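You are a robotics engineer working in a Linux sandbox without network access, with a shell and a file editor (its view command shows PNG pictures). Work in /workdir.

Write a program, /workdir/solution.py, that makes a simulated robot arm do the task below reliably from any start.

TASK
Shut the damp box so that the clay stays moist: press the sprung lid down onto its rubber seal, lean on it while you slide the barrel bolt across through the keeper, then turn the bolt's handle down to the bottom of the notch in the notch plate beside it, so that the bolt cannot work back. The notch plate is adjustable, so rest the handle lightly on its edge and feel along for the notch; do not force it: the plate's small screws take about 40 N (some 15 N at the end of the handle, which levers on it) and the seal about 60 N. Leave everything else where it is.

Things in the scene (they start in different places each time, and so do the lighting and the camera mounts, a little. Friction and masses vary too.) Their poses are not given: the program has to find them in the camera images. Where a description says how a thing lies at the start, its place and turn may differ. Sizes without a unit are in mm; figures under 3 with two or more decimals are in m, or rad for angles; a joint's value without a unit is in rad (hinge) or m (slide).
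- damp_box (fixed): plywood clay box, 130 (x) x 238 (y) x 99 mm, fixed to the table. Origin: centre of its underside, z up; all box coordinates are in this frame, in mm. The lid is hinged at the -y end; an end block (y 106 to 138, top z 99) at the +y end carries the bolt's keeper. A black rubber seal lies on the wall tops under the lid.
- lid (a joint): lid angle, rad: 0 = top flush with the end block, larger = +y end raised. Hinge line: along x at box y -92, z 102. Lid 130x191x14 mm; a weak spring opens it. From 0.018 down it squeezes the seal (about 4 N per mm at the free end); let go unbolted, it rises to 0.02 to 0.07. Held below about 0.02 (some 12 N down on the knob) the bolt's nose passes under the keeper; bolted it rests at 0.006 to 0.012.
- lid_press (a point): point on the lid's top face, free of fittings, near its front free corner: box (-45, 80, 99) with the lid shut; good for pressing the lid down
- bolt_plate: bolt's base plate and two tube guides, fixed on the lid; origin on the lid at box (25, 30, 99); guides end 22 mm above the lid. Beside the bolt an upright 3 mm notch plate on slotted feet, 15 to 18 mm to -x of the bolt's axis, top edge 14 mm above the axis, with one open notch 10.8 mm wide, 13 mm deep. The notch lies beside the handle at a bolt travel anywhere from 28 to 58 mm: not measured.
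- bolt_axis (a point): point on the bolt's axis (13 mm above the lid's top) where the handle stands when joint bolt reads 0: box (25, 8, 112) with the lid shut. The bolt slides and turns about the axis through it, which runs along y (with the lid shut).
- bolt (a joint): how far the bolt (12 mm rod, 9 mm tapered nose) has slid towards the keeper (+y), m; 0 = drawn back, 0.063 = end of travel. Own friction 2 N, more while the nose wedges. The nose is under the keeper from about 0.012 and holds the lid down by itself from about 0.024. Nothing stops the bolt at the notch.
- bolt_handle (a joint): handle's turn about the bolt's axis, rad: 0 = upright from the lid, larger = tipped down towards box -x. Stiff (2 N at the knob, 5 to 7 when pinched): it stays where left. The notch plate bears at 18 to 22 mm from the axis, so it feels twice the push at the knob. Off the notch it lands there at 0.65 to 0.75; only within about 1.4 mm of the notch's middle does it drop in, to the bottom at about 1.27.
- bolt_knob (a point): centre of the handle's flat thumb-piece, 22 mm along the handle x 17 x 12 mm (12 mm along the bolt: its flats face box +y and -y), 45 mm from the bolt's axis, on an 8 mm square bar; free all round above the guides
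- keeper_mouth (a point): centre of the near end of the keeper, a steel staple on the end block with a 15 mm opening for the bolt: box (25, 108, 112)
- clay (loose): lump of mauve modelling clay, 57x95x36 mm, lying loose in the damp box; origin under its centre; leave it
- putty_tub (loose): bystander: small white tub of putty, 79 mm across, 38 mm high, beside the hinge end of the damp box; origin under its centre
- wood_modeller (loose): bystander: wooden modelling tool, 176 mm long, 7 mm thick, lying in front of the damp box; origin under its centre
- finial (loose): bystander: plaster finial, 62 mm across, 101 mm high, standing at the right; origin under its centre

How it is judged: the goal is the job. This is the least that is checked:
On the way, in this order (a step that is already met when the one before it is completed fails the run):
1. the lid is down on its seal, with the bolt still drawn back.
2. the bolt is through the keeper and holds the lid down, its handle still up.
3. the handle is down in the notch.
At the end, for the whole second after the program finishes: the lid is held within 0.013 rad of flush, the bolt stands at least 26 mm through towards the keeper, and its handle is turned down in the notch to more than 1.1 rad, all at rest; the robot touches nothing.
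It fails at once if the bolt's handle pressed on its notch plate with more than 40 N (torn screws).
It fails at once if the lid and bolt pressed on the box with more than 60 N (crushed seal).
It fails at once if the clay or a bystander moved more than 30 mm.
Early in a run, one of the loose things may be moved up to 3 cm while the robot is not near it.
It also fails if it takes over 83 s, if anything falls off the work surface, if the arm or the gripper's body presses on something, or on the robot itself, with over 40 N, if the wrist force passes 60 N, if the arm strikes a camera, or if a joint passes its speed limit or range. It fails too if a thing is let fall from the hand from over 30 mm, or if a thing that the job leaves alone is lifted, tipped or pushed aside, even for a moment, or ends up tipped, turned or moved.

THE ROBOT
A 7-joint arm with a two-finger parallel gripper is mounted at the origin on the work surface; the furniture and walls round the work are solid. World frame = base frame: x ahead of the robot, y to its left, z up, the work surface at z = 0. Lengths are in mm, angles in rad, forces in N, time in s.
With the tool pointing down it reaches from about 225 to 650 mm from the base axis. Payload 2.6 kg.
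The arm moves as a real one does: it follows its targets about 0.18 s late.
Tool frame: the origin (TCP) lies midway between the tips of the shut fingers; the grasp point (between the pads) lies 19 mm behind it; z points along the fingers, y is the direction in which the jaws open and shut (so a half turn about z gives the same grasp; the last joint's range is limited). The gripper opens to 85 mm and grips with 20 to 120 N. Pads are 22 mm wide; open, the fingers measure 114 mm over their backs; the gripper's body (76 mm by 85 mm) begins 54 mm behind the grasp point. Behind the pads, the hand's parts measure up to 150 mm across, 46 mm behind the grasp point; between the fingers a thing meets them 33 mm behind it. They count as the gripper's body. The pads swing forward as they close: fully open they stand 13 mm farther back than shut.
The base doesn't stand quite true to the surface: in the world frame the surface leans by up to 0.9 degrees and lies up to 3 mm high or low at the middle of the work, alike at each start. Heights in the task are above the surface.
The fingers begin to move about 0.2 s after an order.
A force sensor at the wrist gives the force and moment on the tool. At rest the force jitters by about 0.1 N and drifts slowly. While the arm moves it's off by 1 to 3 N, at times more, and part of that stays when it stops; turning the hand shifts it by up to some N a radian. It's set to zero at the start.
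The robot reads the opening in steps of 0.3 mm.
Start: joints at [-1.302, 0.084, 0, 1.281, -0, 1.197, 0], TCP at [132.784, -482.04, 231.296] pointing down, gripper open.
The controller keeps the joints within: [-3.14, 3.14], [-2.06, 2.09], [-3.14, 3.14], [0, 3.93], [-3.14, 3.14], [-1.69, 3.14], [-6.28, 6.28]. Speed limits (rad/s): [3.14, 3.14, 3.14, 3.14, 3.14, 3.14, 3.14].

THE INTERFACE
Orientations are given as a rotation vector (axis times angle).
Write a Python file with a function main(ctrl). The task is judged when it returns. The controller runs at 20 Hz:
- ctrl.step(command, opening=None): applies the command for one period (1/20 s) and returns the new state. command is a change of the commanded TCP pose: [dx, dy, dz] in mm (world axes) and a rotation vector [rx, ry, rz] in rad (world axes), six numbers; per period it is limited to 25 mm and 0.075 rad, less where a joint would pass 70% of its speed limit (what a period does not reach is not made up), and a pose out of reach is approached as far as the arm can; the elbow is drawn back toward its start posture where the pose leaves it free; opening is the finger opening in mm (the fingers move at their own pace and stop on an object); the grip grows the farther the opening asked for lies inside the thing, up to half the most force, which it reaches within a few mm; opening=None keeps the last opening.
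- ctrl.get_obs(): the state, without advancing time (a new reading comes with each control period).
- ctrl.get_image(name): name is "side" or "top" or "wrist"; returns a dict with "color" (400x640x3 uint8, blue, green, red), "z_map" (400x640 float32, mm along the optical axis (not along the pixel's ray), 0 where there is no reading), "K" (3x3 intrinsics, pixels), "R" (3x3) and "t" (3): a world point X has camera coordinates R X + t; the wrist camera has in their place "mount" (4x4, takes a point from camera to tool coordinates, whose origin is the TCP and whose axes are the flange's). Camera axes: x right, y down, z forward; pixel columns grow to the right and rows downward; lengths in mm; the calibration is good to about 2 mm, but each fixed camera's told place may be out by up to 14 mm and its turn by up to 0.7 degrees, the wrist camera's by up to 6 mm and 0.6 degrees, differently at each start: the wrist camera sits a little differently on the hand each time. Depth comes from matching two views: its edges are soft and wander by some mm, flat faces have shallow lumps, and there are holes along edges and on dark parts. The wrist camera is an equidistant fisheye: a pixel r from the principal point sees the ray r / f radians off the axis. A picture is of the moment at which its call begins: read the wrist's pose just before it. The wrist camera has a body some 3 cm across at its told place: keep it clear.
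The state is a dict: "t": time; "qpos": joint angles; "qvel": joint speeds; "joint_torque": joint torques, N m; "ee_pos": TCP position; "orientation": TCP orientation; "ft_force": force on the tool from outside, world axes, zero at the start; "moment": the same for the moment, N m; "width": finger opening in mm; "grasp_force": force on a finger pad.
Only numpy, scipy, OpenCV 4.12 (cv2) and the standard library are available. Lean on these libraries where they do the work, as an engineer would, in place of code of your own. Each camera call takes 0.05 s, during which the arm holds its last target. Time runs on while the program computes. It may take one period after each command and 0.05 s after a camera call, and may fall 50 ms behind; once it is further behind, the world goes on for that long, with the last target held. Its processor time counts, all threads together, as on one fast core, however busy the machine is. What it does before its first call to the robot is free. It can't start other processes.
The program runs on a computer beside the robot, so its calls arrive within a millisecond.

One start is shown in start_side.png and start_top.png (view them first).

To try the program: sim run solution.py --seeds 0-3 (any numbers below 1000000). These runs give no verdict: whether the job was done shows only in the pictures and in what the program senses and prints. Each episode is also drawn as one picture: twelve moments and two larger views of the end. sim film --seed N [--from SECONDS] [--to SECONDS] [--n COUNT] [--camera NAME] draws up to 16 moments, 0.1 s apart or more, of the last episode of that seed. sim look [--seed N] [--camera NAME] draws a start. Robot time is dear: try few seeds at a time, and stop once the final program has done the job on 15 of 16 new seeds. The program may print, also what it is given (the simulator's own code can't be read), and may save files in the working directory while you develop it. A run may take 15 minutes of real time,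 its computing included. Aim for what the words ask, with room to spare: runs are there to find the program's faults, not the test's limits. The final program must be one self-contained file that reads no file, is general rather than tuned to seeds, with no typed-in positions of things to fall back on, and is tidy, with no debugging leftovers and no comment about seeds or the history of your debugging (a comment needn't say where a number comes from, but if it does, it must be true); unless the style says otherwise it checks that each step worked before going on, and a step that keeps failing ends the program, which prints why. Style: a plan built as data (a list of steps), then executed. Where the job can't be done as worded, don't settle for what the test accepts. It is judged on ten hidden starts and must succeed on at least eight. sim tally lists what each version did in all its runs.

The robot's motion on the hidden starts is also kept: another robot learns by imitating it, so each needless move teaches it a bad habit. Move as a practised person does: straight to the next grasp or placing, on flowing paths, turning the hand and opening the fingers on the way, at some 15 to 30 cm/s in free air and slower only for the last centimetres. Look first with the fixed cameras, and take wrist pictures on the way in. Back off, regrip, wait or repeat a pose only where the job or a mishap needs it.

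```bash
cd /workdir; ls -la; sim --help; nproc; python3 -V
```

View /workdir/start_side.png

View /workdir/start_top.png

```text
total 708
drwxr-xr-x  3 agent agent   4096 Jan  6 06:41 .
drwxr-xr-x 23 root  root    4096 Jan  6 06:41 ..
drwxr-xr-x  2 agent agent   4096 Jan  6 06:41 pics
-rw-r--r--  1 agent agent 313707 Jan  1  1970 start_side.png
-rw-r--r--  1 agent agent 394783 Jan  1  1970 start_top.png
usage: sim [-h] {run,look,film,tally} ...

positional arguments:
  {run,look,film,tally}

options:
  -h, --help            show this help message and exit
4
Python 3.13.15
```

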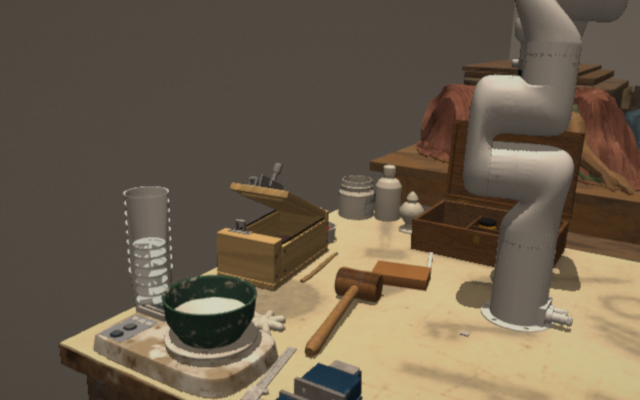

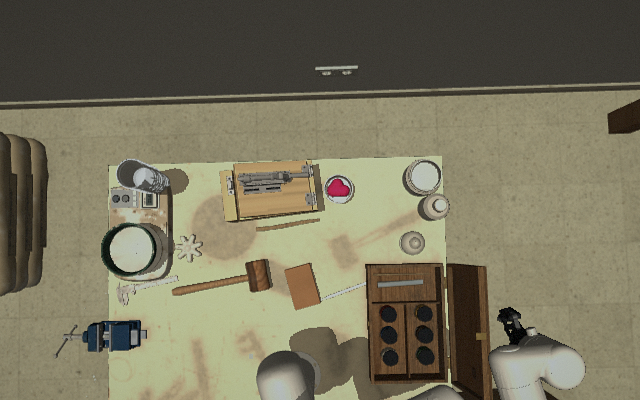

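```bash
cd /workdir; for c in run look film tally; do sim $c --help; done; ls pics; python3 -c "import matplotlib; print(matplotlib.__version__)"; pip list 2>/dev/null
```

```text
usage: sim run [-h] [--seeds SEEDS] [--film] program

positional arguments:
  program

options:
  -h, --help     show this help message and exit
  --seeds SEEDS
  --film
usage: sim look [-h] [--seed SEED] [--camera CAMERA]

options:
  -h, --help       show this help message and exit
  --seed SEED
  --camera CAMERA
usage: sim film [-h] [--seed SEED] [--from START] [--to STOP] [--n N]
                [--camera CAMERA]

options:
  -h, --help       show this help message and exit
  --seed SEED
  --from START
  --to STOP
  --n N
  --camera CAMERA
usage: sim tally [-h] [program]

positional arguments:
  program

options:
  -h, --help  show this help message and exit
Traceback (most recent call last):
  File "<string>", line 1, in <module>
    import matplotlib; print(matplotlib.__version__)
    ^^^^^^^^^^^^^^^^^
ModuleNotFoundError: No module named 'matplotlib'
```

```bash
cd /workdir; mkdir -p dev data; cat > dev/grab.py <<'E'
import numpy as np, pickle, time
def main(ctrl):
    o=ctrl.get_obs()
    d={n:ctrl.get_image(n) for n in("top","side","wrist")}
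    d['obs']=o
    pickle.dump(d,open('/workdir/data/start_%d.pkl'%time.time_ns(),'wb'))
    np.set_printoptions(precision=3,suppress=True)
    print(o)
    for n in("top","side","wrist"):
        print(n,{k:v for k,v in d[n].items() if k not in('color','z_map')})
E
sim run dev/grab.py --seeds 0-5; ls data pics
```

```text
seed 0: ran (1.45 s)
  peaks (forces smoothed over 0.04 s; joint_speed as a share of its limit): {'wrist_N': 0.02, 'joint_speed': 0.0}
  printed:
    {'t': 0.0, 'qpos': array([-1.302,  0.084,  0.   ,  1.281,  0.   ,  1.197,  0.   ]), 'qvel': array([-0.003, -0.002, -0.003, -0.   ,  0.001,  0.004,  0.001]), 'joint_torque': array([  0.216, -21.771,   0.233,  16.223,   0.082,  -1.627,   0.062]), 'ee_pos': array([ 132.785, -482.042,  231.297]), 'orientation': array([ 2.499, -1.904,  0.   ]), 'ft_force': array([0., 0., 0.]), 'moment': array([-0.003, -0.002, -0.005]), 'grasp_force': 0.0, 'width': 85.536}
    top {'K': array([[535.182,   0.   , 314.556],
           [  0.   , 535.182, 204.306],
           [  0.   ,   0.   ,   1.   ]]), 'R': array([[-0.003, -1.   ,  0.008],
           [-0.999,  0.003, -0.049],
           [ 0.049, -0.008, -0.999]]), 't': array([ -52.67 ,  454.714, 1434.681])}
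    side {'K': array([[604.676,   0.   , 321.247],
           [  0.   , 604.676, 195.974],
           [  0.   ,   0.   ,   1.   ]]), 'R': array([[-0.869, -0.494,  0.002],
           [-0.138,  0.241, -0.961],
           [ 0.474, -0.835, -0.278]]), 't': array([ 330.558,  199.624, 1100.789])}
    wrist {'K': array([[335.692,   0.   , 313.606],
           [  0.   , 335.692, 198.804],
           [  0.   ,   0.   ,   1.   ]]), 'mount': array([[   0.   ,   -0.957,   -0.29 ,   75.114],
           [   1.   ,   -0.   ,    0.001,  -21.062],
           [  -0.001,   -0.29 ,    0.957, -142.86 ],
           [   0.   ,    0.   ,    0.   ,    1.   ]])}
seed 1: ran (1.45 s)
  peaks (forces smoothed over 0.04 s; joint_speed as a share of its limit): {'wrist_N': 0.02, 'joint_speed': 0.0}
  printed:
    {'t': 0.0, 'qpos': array([-1.302,  0.084,  0.   ,  1.281,  0.   ,  1.197, -0.   ]), 'qvel': array([-0.002, -0.001,  0.003,  0.002,  0.001,  0.002,  0.001]), 'joint_torque': array([  0.225, -21.704,   0.265,  16.303,   0.141,  -1.602,   0.061]), 'ee_pos': array([ 132.785, -482.04 ,  231.295]), 'orientation': array([-2.499,  1.904,  0.   ]), 'ft_force': array([0., 0., 0.]), 'moment': array([ 0.005, -0.011,  0.003]), 'grasp_force': 0.0, 'width': 85.536}
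    top {'K': array([[535.182,   0.   , 314.556],
           [  0.   , 535.182, 204.306],
           [  0.   ,   0.   ,   1.   ]]), 'R': array([[-0.019, -1.   ,  0.008],
           [-1.   ,  0.019, -0.025],
           [ 0.025, -0.008, -1.   ]]), 't': array([ -54.187,  410.764, 1434.646])}
    side {'K': array([[604.676,   0.   , 321.247],
           [  0.   , 604.676, 195.974],
           [  0.   ,   0.   ,   1.   ]]), 'R': array([[-0.879, -0.476,  0.009],
           [-0.148,  0.255, -0.956],
           [ 0.453, -0.842, -0.294]]), 't': array([ 324.033,  205.218, 1113.51 ])}
    wrist {'K': array([[335.692,   0.   , 313.606],
           [  0.   , 335.692, 198.804],
           [  0.   ,   0.   ,   1.   ]]), 'mount': array([[   0.   ,   -0.957,   -0.29 ,   75.114],
           [   1.   ,   -0.   ,    0.001,  -21.06 ],
           [  -0.001,   -0.29 ,    0.957, -142.861],
           [   0.   ,    0.   ,    0.   ,    1.   ]])}
seed 2: ran (1.45 s)
  peaks (forces smoothed over 0.04 s; joint_speed as a share of its limit): {'wrist_N': 0.02, 'joint_speed': 0.0}
  printed:
    {'t': 0.0, 'qpos': array([-1.302,  0.084,  0.   ,  1.281, -0.   ,  1.197,  0.   ]), 'qvel': array([ 0.002,  0.001,  0.001, -0.002,  0.001,  0.001,  0.   ]), 'joint_torque': array([  0.215, -21.765,   0.165,  16.223,   0.1  ,  -1.623,  -0.011]), 'ee_pos': array([ 132.786, -482.04 ,  231.295]), 'orientation': array([-2.499,  1.904,  0.   ]), 'ft_force': array([0., 0., 0.]), 'moment': array([ 0.001,  0.006, -0.003]), 'grasp_force': 0.0, 'width': 85.536}
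    top {'K': array([[535.182,   0.   , 314.556],
           [  0.   , 535.182, 204.306],
           [  0.   ,   0.   ,   1.   ]]), 'R': array([[-0.031, -1.   ,  0.   ],
           [-0.998,  0.031, -0.05 ],
           [ 0.05 , -0.002, -0.999]]), 't': array([ -50.627,  443.453, 1462.318])}
    side {'K': array([[604.676,   0.   , 321.247],
           [  0.   , 604.676, 195.974],
           [  0.   ,   0.   ,   1.   ]]), 'R': array([[-0.866, -0.5  , -0.017],
           [-0.127,  0.253, -0.959],
           [ 0.484, -0.828, -0.283]]), 't': array([ 371.21 ,  210.131, 1094.691])}
    wrist {'K': array([[335.692,   0.   , 313.606],
           [  0.   , 335.692, 198.804],
           [  0.   ,   0.   ,   1.   ]]), 'mount': array([[   0.   ,   -0.957,   -0.29 ,   75.115],
           [   1.   ,   -0.   ,    0.001,  -21.067],
           [  -0.001,   -0.29 ,    0.957, -142.857],
           [   0.   ,    0.   ,    0.   ,    1.   ]])}
seed 3: ran (1.45 s)
  peaks (forces smoothed over 0.04 s; joint_speed as a share of its limit): {'wrist_N': 0.02, 'joint_speed': 0.0}
  printed:
    {'t': 0.0, 'qpos': array([-1.302,  0.084, -0.   ,  1.281,  0.   ,  1.197,  0.   ]), 'qvel': array([ 0.   ,  0.001, -0.001, -0.002, -0.001, -0.001,  0.   ]), 'joint_torque': array([  0.283, -21.737,   0.2  ,  16.161,   0.098,  -1.584,   0.075]), 'ee_pos': array([ 132.785, -482.041,  231.295]), 'orientation': array([-2.499,  1.904, -0.   ]), 'ft_force': array([0., 0., 0.]), 'moment': array([-0.003, -0.004, -0.007]), 'grasp_force': 0.0, 'width': 85.536}
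    top {'K': array([[535.182,   0.   , 314.556],
           [  0.   , 535.182, 204.306],
           [  0.   ,   0.   ,   1.   ]]), 'R': array([[-0.012, -1.   ,  0.008],
           [-0.999,  0.012, -0.033],
           [ 0.033, -0.009, -0.999]]), 't': array([ -69.076,  430.429, 1462.085])}
    side {'K': array([[604.676,   0.   , 321.247],
           [  0.   , 604.676, 195.974],
           [  0.   ,   0.   ,   1.   ]]), 'R': array([[-0.855, -0.517,  0.043],
           [-0.181,  0.22 , -0.959],
           [ 0.486, -0.827, -0.282]]), 't': array([ 338.287,  227.89 , 1106.593])}
    wrist {'K': array([[335.692,   0.   , 313.606],
           [  0.   , 335.692, 198.804],
           [  0.   ,   0.   ,   1.   ]]), 'mount': array([[   0.   ,   -0.957,   -0.29 ,   75.114],
           [   1.   ,   -0.   ,    0.001,  -21.064],
           [  -0.001,   -0.29 ,    0.957, -142.861],
           [   0.   ,    0.   ,    0.   ,    1.   ]])}
seed 4: ran (1.45 s)
  peaks (forces smoothed over 0.04 s; joint_speed as a share of its limit): {'wrist_N': 0.02, 'joint_speed': 0.0}
  printed:
    {'t': 0.0, 'qpos': array([-1.302,  0.084,  0.   ,  1.281,  0.   ,  1.197, -0.   ]), 'qvel': array([-0.001, -0.002, -0.002,  0.   ,  0.001, -0.   ,  0.   ]), 'joint_torque': array([  0.239, -21.82 ,   0.175,  16.235,   0.068,  -1.535,  -0.027]), 'ee_pos': array([ 132.786, -482.041,  231.296]), 'orientation': array([-2.499,  1.904, -0.   ]), 'ft_force': array([0., 0., 0.]), 'moment': array([ 0.013, -0.009,  0.014]), 'grasp_force': 0.0, 'width': 85.536}
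    top {'K': array([[535.182,   0.   , 314.556],
           [  0.   , 535.182, 204.306],
           [  0.   ,   0.   ,   1.   ]]), 'R': array([[-0.038, -0.999,  0.012],
           [-0.998,  0.037, -0.052],
           [ 0.051, -0.014, -0.999]]), 't': array([ -56.888,  452.875, 1415.879])}
    side {'K': array([[604.676,   0.   , 321.247],
           [  0.   , 604.676, 195.974],
           [  0.   ,   0.   ,   1.   ]]), 'R': array([[-0.86 , -0.509,  0.04 ],
           [-0.177,  0.224, -0.958],
           [ 0.479, -0.831, -0.283]]), 't': array([ 335.032,  231.979, 1106.014])}
    wrist {'K': array([[335.692,   0.   , 313.606],
           [  0.   , 335.692, 198.804],
           [  0.   ,   0.   ,   1.   ]]), 'mount': array([[   0.   ,   -0.957,   -0.29 ,   75.114],
           [   1.   ,   -0.   ,    0.001,  -21.057],
           [  -0.001,   -0.29 ,    0.957, -142.861],
           [   0.   ,    0.   ,    0.   ,    1.   ]])}
seed 5: ran (1.45 s)
  peaks (forces smoothed over 0.04 s; joint_speed as a share of its limit): {'wrist_N': 0.02, 'joint_speed': 0.0}
  printed:
    {'t': 0.0, 'qpos': array([-1.302,  0.084,  0.   ,  1.281,  0.   ,  1.197, -0.   ]), 'qvel': array([-0.001, -0.003,  0.   , -0.   ,  0.001, -0.003, -0.002]), 'joint_torque': array([  0.267, -21.836,   0.237,  16.13 ,   0.056,  -1.639,   0.089]), 'ee_pos': array([ 132.785, -482.04 ,  231.295]), 'orientation': array([-2.499,  1.904, -0.   ]), 'ft_force': array([0., 0., 0.]), 'moment': array([-0.001,  0.003,  0.005]), 'grasp_force': 0.0, 'width': 85.536}
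    top {'K': array([[535.182,   0.   , 314.556],
           [  0.   , 535.182, 204.306],
           [  0.   ,   0.   ,   1.   ]]), 'R': array([[-0.025, -1.   ,  0.01 ],
           [-0.998,  0.025, -0.059],
           [ 0.059, -0.011, -0.998]]), 't': array([ -59.478,  442.352, 1446.454])}
    side {'K': array([[604.676,   0.   , 321.247],
           [  0.   , 604.676, 195.974],
           [  0.   ,   0.   ,   1.   ]]), 'R': array([[-0.872, -0.489, -0.012],
           [-0.133,  0.26 , -0.957],
           [ 0.471, -0.833, -0.291]]), 't': array([ 349.156,  197.753, 1091.229])}
    wrist {'K': array([[335.692,   0.   , 313.606],
           [  0.   , 335.692, 198.804],
           [  0.   ,   0.   ,   1.   ]]), 'mount': array([[   0.   ,   -0.957,   -0.29 ,   75.115],
           [   1.   ,   -0.   ,    0.001,  -21.069],
           [  -0.001,   -0.29 ,    0.957, -142.857],
           [   0.   ,    0.   ,    0.   ,    1.   ]])}
6 run
data:
start_1799217740035735135.pkl
start_1799217740039968645.pkl
start_1799217740044300805.pkl
start_1799217740074878853.pkl
start_1799217746220126057.pkl
start_1799217746233694836.pkl

pics:
```

```bash
cd /workdir; cat > dev/v1.py <<'E'
import numpy as np,cv2,pickle,glob
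def cloud(im):
    z=im['z_map'];K=im['K'];v,u=np.indices(z.shape)
    P=np.dstack([(u-K[0,2])/K[0,0]*z,(v-K[1,2])/K[1,1]*z,z])
    return (P-im['t'])@im['R']
rows=[]
for f in sorted(glob.glob('data/start*')):
    d=pickle.load(open(f,'rb'))
    t=d['top'];s=d['side']
    W=cloud(t);h=cv2.applyColorMap(np.clip(W[...,2]*255/220,0,255).astype('u1'),cv2.COLORMAP_TURBO);h[t['z_map']==0]=0
    W2=cloud(s);h2=cv2.applyColorMap(np.clip(W2[...,2]*255/220,0,255).astype('u1'),cv2.COLORMAP_TURBO);h2[s['z_map']==0]=0
    c=lambda a:cv2.resize(a[130:260,190:390],None,fx=2.2,fy=2.2,interpolation=cv2.INTER_CUBIC)
    c2=lambda a:cv2.resize(a[140:300,170:390],(393,286),interpolation=cv2.INTER_CUBIC)
    rows.append(np.hstack([c(t['color']),c(h),c2(s['color']),c2(h2)]))
cv2.imwrite('pics/a.png',np.vstack(rows))
cv2.imwrite('pics/w.png',d['wrist']['color'])
E
python3 dev/v1.py; sim look --seed 1 --camera side
```

View /workdir/pics/a.png

View /workdir/pics/w.png

```text
picture: /workdir/pics/look_1.png
```

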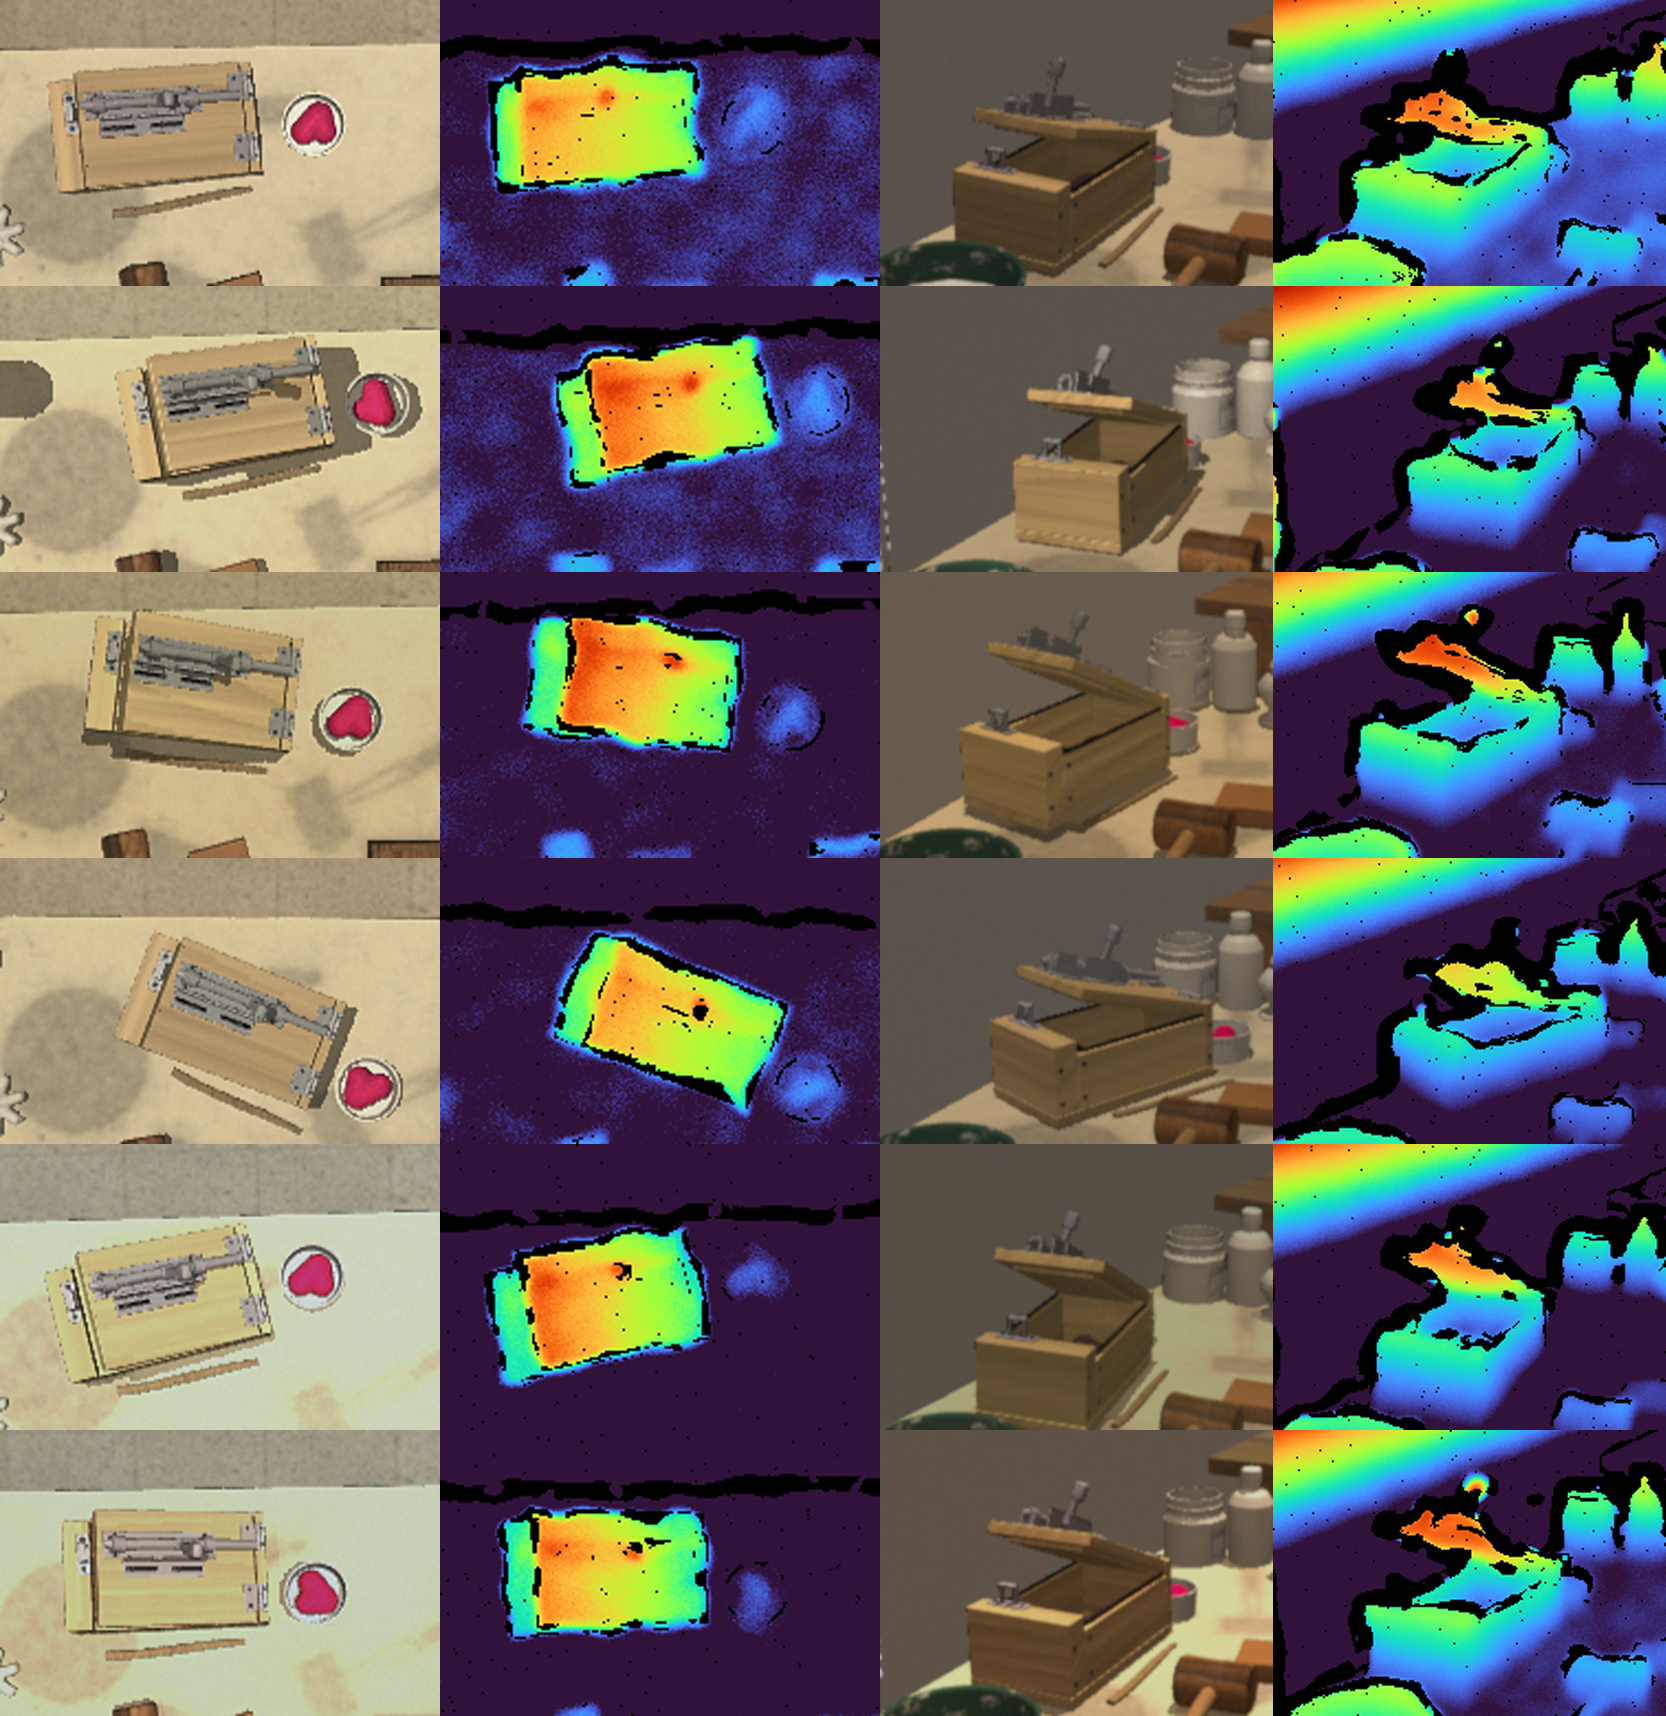

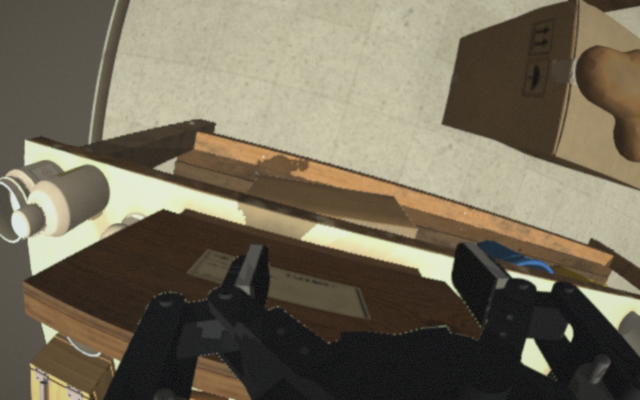

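```bash
cd /workdir; cat > dev/v2.py <<'E'
import numpy as np,cv2,pickle,glob
from scipy import ndimage
def cloud(im):
    z=im['z_map'];K=im['K'];v,u=np.indices(z.shape)
    P=np.dstack([(u-K[0,2])/K[0,0]*z,(v-K[1,2])/K[1,1]*z,z])
    return (P-im['t'])@im['R']
np.set_printoptions(linewidth=250)
for f in sorted(glob.glob('data/start*'))[:2]:
    d=pickle.load(open(f,'rb'))
    for cam in ('top','side'):
        W=cloud(d[cam])[d[cam]['z_map']>0]
        xs=np.arange(700,-50,-40);ys=np.arange(400,-640,-40)
        print(cam);print('    ',' '.join('%4d'%y for y in ys))
        for x in xs:
            print('%4d'%x,' '.join('%4d'%max(-9,W[(abs(W[:,0]-x)<20)&(abs(W[:,1]-y)<20),2].max(initial=-9)) for y in ys))
E
python3 dev/v2.py
```

View /workdir/pics/look_1.png

```text
top
      400  360  320  280  240  200  160  120   80   40    0  -40  -80 -120 -160 -200 -240 -280 -320 -360 -400 -440 -480 -520 -560 -600
 700   -9   -9   -9   -9   -9   -9   -9   -9   -9   -9   -9   -9   -9   -9   -9   -9   -9   -9   -9   -9   -9   -9   -9   -9   -9   -9
 660   -9   -9   -9   -9   -9   -9   -9   -9   -9   -9   -9   -9   -9   -9   -9   -9   -9   -9   -9   -9   -9   -9   -9   -9   -9   -9
 620   -9   -9   -9   -9   -9   -9   -9   -9   -9   -9   -9   -9   -9   -9   -9   -9   -9   -9   -9   -9   -9   -9   -9   -9   -9   -9
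 580  140  145   -4   -6    5    5    5    0   37   37   14    6    3    9    7   15   14    5   34   54   14   -9   -9   -9   -9   -9
 540  200  195  193    7    6   44  148  149  145  135  119  113   22   28   22   20   19   15   89   72   73   -9   -9   -9   -9   -9
 500  196  192  198    7   10   82  153  176  164  179  135  118   22   45   34   14   17   11   92   82   76   -9   -9   -9   -9   -9
 460   49   48   32    5    5   89  152  164  155  139  128  120   30   39   26   11   18   18   89  147  142   -9   -9   -9   -9   -9
 420   83   73   33    7   10   83  144  158  150  141  127  116   37   23   12   13   14   14   18  151  148   -9   -9   -9   -9   -9
 380   85   90   32   23   15   13   28   32   33   21   14   16   18   18   17   16   13   13   71   82   40   -9   -9   -9   -9   -9
 340   69   89   38   28   21    9    8   12   13   10   12   13   17   16   18   16   16   22   87  107   74   -9   -9   -9   -9   -9
 300   86   89   34   15   17   17   17   50   63   36   24   30   20   14   18   59   56   56   57   60  193  280  134   -9   -9   -9
 260   67   44   26   17   32   38   39   53   65   35   31   41   38   15   20   60   57   56   50   44  183  283   -9   -9   -9   -9
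 220    9    8   23   29   29   24   15   46   58   20   37   44   42   18   21   63   44   31   34   35  176  281   -9   -9   -9   -9
 180    9   10   15   12   13   12   14   11   15   20   36   38   28   22   18   66   73   66   77   78  543  542  543  534   -9   -9
 140   74   19   11   11   13   15   17   14   24   18   16   19   22   21   16   63   73   61   69  531  549  549  548  545  430  240
 100   72   17   15   16   14   13   20   12  295  423  428  423   17   22   19  607  609  607  597   74  550  549  547  542   -9  198
  60   12   12   11   14   15   15   15   18  296  425  440  438   19   22   23   68   74   70   70   74  548  549  517   -9   -9   -9
  20   13   17   11   14   15   17   14   34   67  419  428  406   49   19   20   77   83   67   60  130  144  439  314   -9   -9   -9
 -20   17   18   22   17   21   15   15   23   59   -9   -9  199   46   24   21   79   80   85   79  104  137  272  301  198   -9   -9
side
      400  360  320  280  240  200  160  120   80   40    0  -40  -80 -120 -160 -200 -240 -280 -320 -360 -400 -440 -480 -520 -560 -600
 700   -9   -9   -9  159  100  174  167   -9   -9   -9   -9    5   -9   -9   -9   -9   -9   -9   -9   -9   -9   -9   -9   -9   -9   -9
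 660   -9   -9  128   55   -9  174   -9   -9   -9   39   30   -9   -9   -9   -9   -9   -9   -9   -9   -9   -9   -9   -9   -9   -9   -9
 620   -9  149  126   -9   -9   -9   -3   -5   60   50   -9   -9   -9   -9   -9   -9   -9   -9   -9   -9   -9   -9   -9   -9   -9   34
 580  155  224  218   -9   -9   19   18   76   -9   -9   -9   -9   -9   -9   -9   -9   -9   29   25   69   -9   -9   -9   -9   51   34
 540  226  226  224   -9   44  101  100  148   92  159   88  116   -9   -9   -9   -9   26   92  103   85   96   -9   70   64   -9  103
 500  225  227  223   67   56  109  174  179  175  165  140  116  105   -9   44   39   27  106  106  105  100   86   80  121  105   -9
 460   98   92   91   76   67  113  171  176  168  141  129  119  104   83   70   35   27   70  116  152  151  143  133    2   -7   -9
 420  110  113  103   87   53  113  167  166  153  141  130  118   93   43   22   21   22   25  122  153  150   38   26   -9   -9   -9
 380  112  116  106   54   43  113  106   48   22   23   28   23   22   23   25   25   25   24   85   97   58   -9   -9   -9   36   34
 340   93  109  100   68   21   15   20   25   31   36   35   22   21   26   28   30   26   76   96   98   77   -9   64  205  203  200
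 300  112  110   32   27   17   19   20   67   63   49   38   36   28   26   26   90   93   93   86   86  205  276  271  219   53   -9
 260   43   42   31   35   38   42   50   67   66   54   40   36   29   25   36   92   94   88   73  277  291  282   81   -9   -9   -9
 220   27   31   36   37   38   39   20   68   65   38   46   44   35   24   80   85  297  295  284  284  107   -9   -9   -9   -9   -9
 180   68   44   34   17   16   15   15   19   24   25   47   44   34  313  311  309  292   75   73  116  104  435  440  429   -9   -9
 140   79   46   32   17   18   17   19   19   21   27  334  334  324  322   88   91  286  277  506  516  424  441   -9   -9   -9   -9
 100   78   21   17   15   16   20   20   19  412  426  387   25  308  300  296  291  284  279  270   -9   -9   -9   -9   -9   -9   -9
  60   -9   16   15   17   22   19   16   19  416  555  557  558  326  314  298  291  285  279   -9  273  272   -9   -9  428  432  423
  20   -9   -9   15   20   21   20   22   21  402  557  559  559  311  301  298   -9  444  441  516  523  502  429  434  238  233   -9
 -20   -9   -9   12   20   19   21   22   20  284  540  544  561  534  448  446  443  440  112  216  240  529  532  534   -9  538  534
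top
      400  360  320  280  240  200  160  120   80   40    0  -40  -80 -120 -160 -200 -240 -280 -320 -360 -400 -440 -480 -520 -560 -600
 700   -9   -9   -9   -9   -9   -9   -9   -9   -9   -9   -9   -9   -9   -9   -9   -9   -9   -9   -9   -9   -9   -9   -9   -9   -9   -9
 660   -9   -9   -9   -9   -9   -9   -9   -9   -9   -9   -9   -9   -9   -9   -9   -9   -9   -9   -9   -9   -9   -9   -9   -9   -9   -9
 620   18   -9   -9   -9   -9   -9   -9   -9   -9   -9   -9   -9   -9   -9   -9   -9   -9   -9   -9   -9   -9   -9   -9   -9   -9   -9
 580  196  173   10   11    8   14   15   15   59   62   69  107  106  108    9    7    6    9   72   74   31   -9   -9   -9   -9   -9
 540  207  205  200   11   14   12   14   99  179  176  167  162  143  117   20   35   23   83   82   81   59   -9   -9   -9   -9   -9
 500  189  200   21   14   13   16   10  112  185  193  174  195  139  118   39   49   27   79   85   85   63   -9   -9   -9   -9   -9
 460   44   39   31   14   13   15    8  101  167  175  167  153  133  119   62   42   26   12  102  148  122   -9   -9   -9   -9   -9
 420   92   95   28   16   12   14   10   87  146  175  167  147  131   65   19   14   14   55   99  145  120   -9   -9   -9   -9   -9
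 380   90  100   24   23   19   11   12   33   37   17   21   12   12   15   15   12   16  103  107   30   14   -9   -9   -9   -9   -9
 340   88   96   21   24   11   13   16   16   16   15   14   16    9   13   11   13   22   77   77   12    9   -9   -9   -9   -9   -9
 300   95   78   15   17   18   12   30   64   61   33   36   30   16   14   23   60   58   53   48   70  273  273   -9   -9   -9   -9
 260   37   38   36   35   33   35   40   62   63   31   40   31   19   15   49   60   33   31   47   85  277  273  139   24   -9   -9
 220   13   15   32   32   14   11   14   43   46   21   39   36   26   20   41   59   44   34   25   73  279  336  334   -9   -9   -9
 180   18   17   13   15   12   13   11   13   17   18   28   30   22   14   17   51   71   42   65  533  536  539  539  521   -9   -9
 140   80   18   12   17   14   13   16   13   15  388  405   15   13   14   19   65  576  574   66  535  545  542  544  537  310  219
 100   75   17   20   15   17   13   16   18  367  426  428  583  581   18  613  615  614  605  583  525  546  542  542  520   31   -9
  60   17   14   18   17   14   16   15   42   61  425  522  527  538   17   46   59   67  390  455  306  543  542  489  433  380  300
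  20   20   19   15   18   16   17   14   44   -9  404   -9  331  379   19   26   75   76   66  130  260  276  280  215   -9  300  267
 -20   17   16   15   14   16   15   13   92  169   -9   -9  198  238   16   19   77   73   59   83   -9  173   -9   -9   84   -9   -9
side
      400  360  320  280  240  200  160  120   80   40    0  -40  -80 -120 -160 -200 -240 -280 -320 -360 -400 -440 -480 -520 -560 -600
 700   -9   -9   -9  173   -9  159  147   -9   -9   -9   -9   -9   -9   -9   -9    4   86   82  111  102   -9   -9   -9   -9   -9   -9
 660   -9   -9  188  183  160  152   -9   -9   -9   -9   -9   -9   -9   24   20  104  131  126   -9   -9   -9   -4   -9   -9   27   17
 620   -9  204  202   -9  175   -9   -9   -9   -9   -9   -9   50   47  118  116  115   -9   -9   -9   11   11   -9   -9   43   30   -9
 580  214  213  207  183   13   -2   -1    0   15   -5   70   68  136  127  121   -9   -9   42   71   79   75   -9   -9   -9   -9   -9
 540  214  212  206   -9   -9   15    4   90   87  139  156  150  140   65   -9   -9   56   88   88   84   75   -9   -9   -9   60   51
 500  212  212   -9   -9   -9   16    8   96  165  168  162  149   86   77   83   75   55   88   89   69   37   -9   84   78   47   -9
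 460   86   88   -9   -9   30   24    2   95  158  159  131  124  113  100   87   38   15    2  100  121  108   99   67   -9   -9   -9
 420  101   95   85   53   42   16    0   90  152  152  138   70   73    0    4    3    2   52  104  105   91   -9   -9   -9   -9   -9
 380   94   98   90   65   14    4   -1    1    4   11    8    2    0    2    4    2    1   80   79    9    0   -9   -9   -9   -9   29
 340   83   97   83   14   10   -1   -1   40   39   15    8    3    1   -3    0    0   40   36   26   -9   -9  206   60   64   33   -9
 300   94   95    3    0    0    4   33   46   37   23   21   15    4    0   51   63   58   56   56   62  244  253   82   -9   -9   -2
 260   23   13   20   22   21   24   31   48   46   31   22   22   12    2   66   66   54   40  170  187  267  252   33   21   -9   -9
 220   25   18   19    4    3    0    0   40    0   19   25   23   13    2   64   65  189   44   37   83   72   -9   -9   -9   -9   -9
 180   52   23    8    0    0    0    4    3    2    1   24   20  229    3  209   64   57   50   48  499  366  444  438   -9   -9   -9
 140   61   24   14    0    1    0    1    2    1  332  392  381  382    1  388  386  381  422  493  487  430  404   -9   -9   -9   -9
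 100   62    0    0    0    2    1    1    3  393  404  540  516  398  436  434  432  431  425  243   -9   -9   -9   -9   -9   -9   -9
  60   -9   -9    4    3    1    0    1    3  390  526  540  516  439  425  267  264   -9   -9   -9  238  248   -9   -9   -9  274   -9
  20   -9   -9    0    0    0    0    0    0  279  538  538  538  502  279  273  266  259  255  492  493  503  502  147  129  125  102
 -20   -9   -9   -9    2    3    3    0    0  149  500  504  538  515  509  508  506  506  196  503  503   -8  518   -9   -9   -9   -9
```

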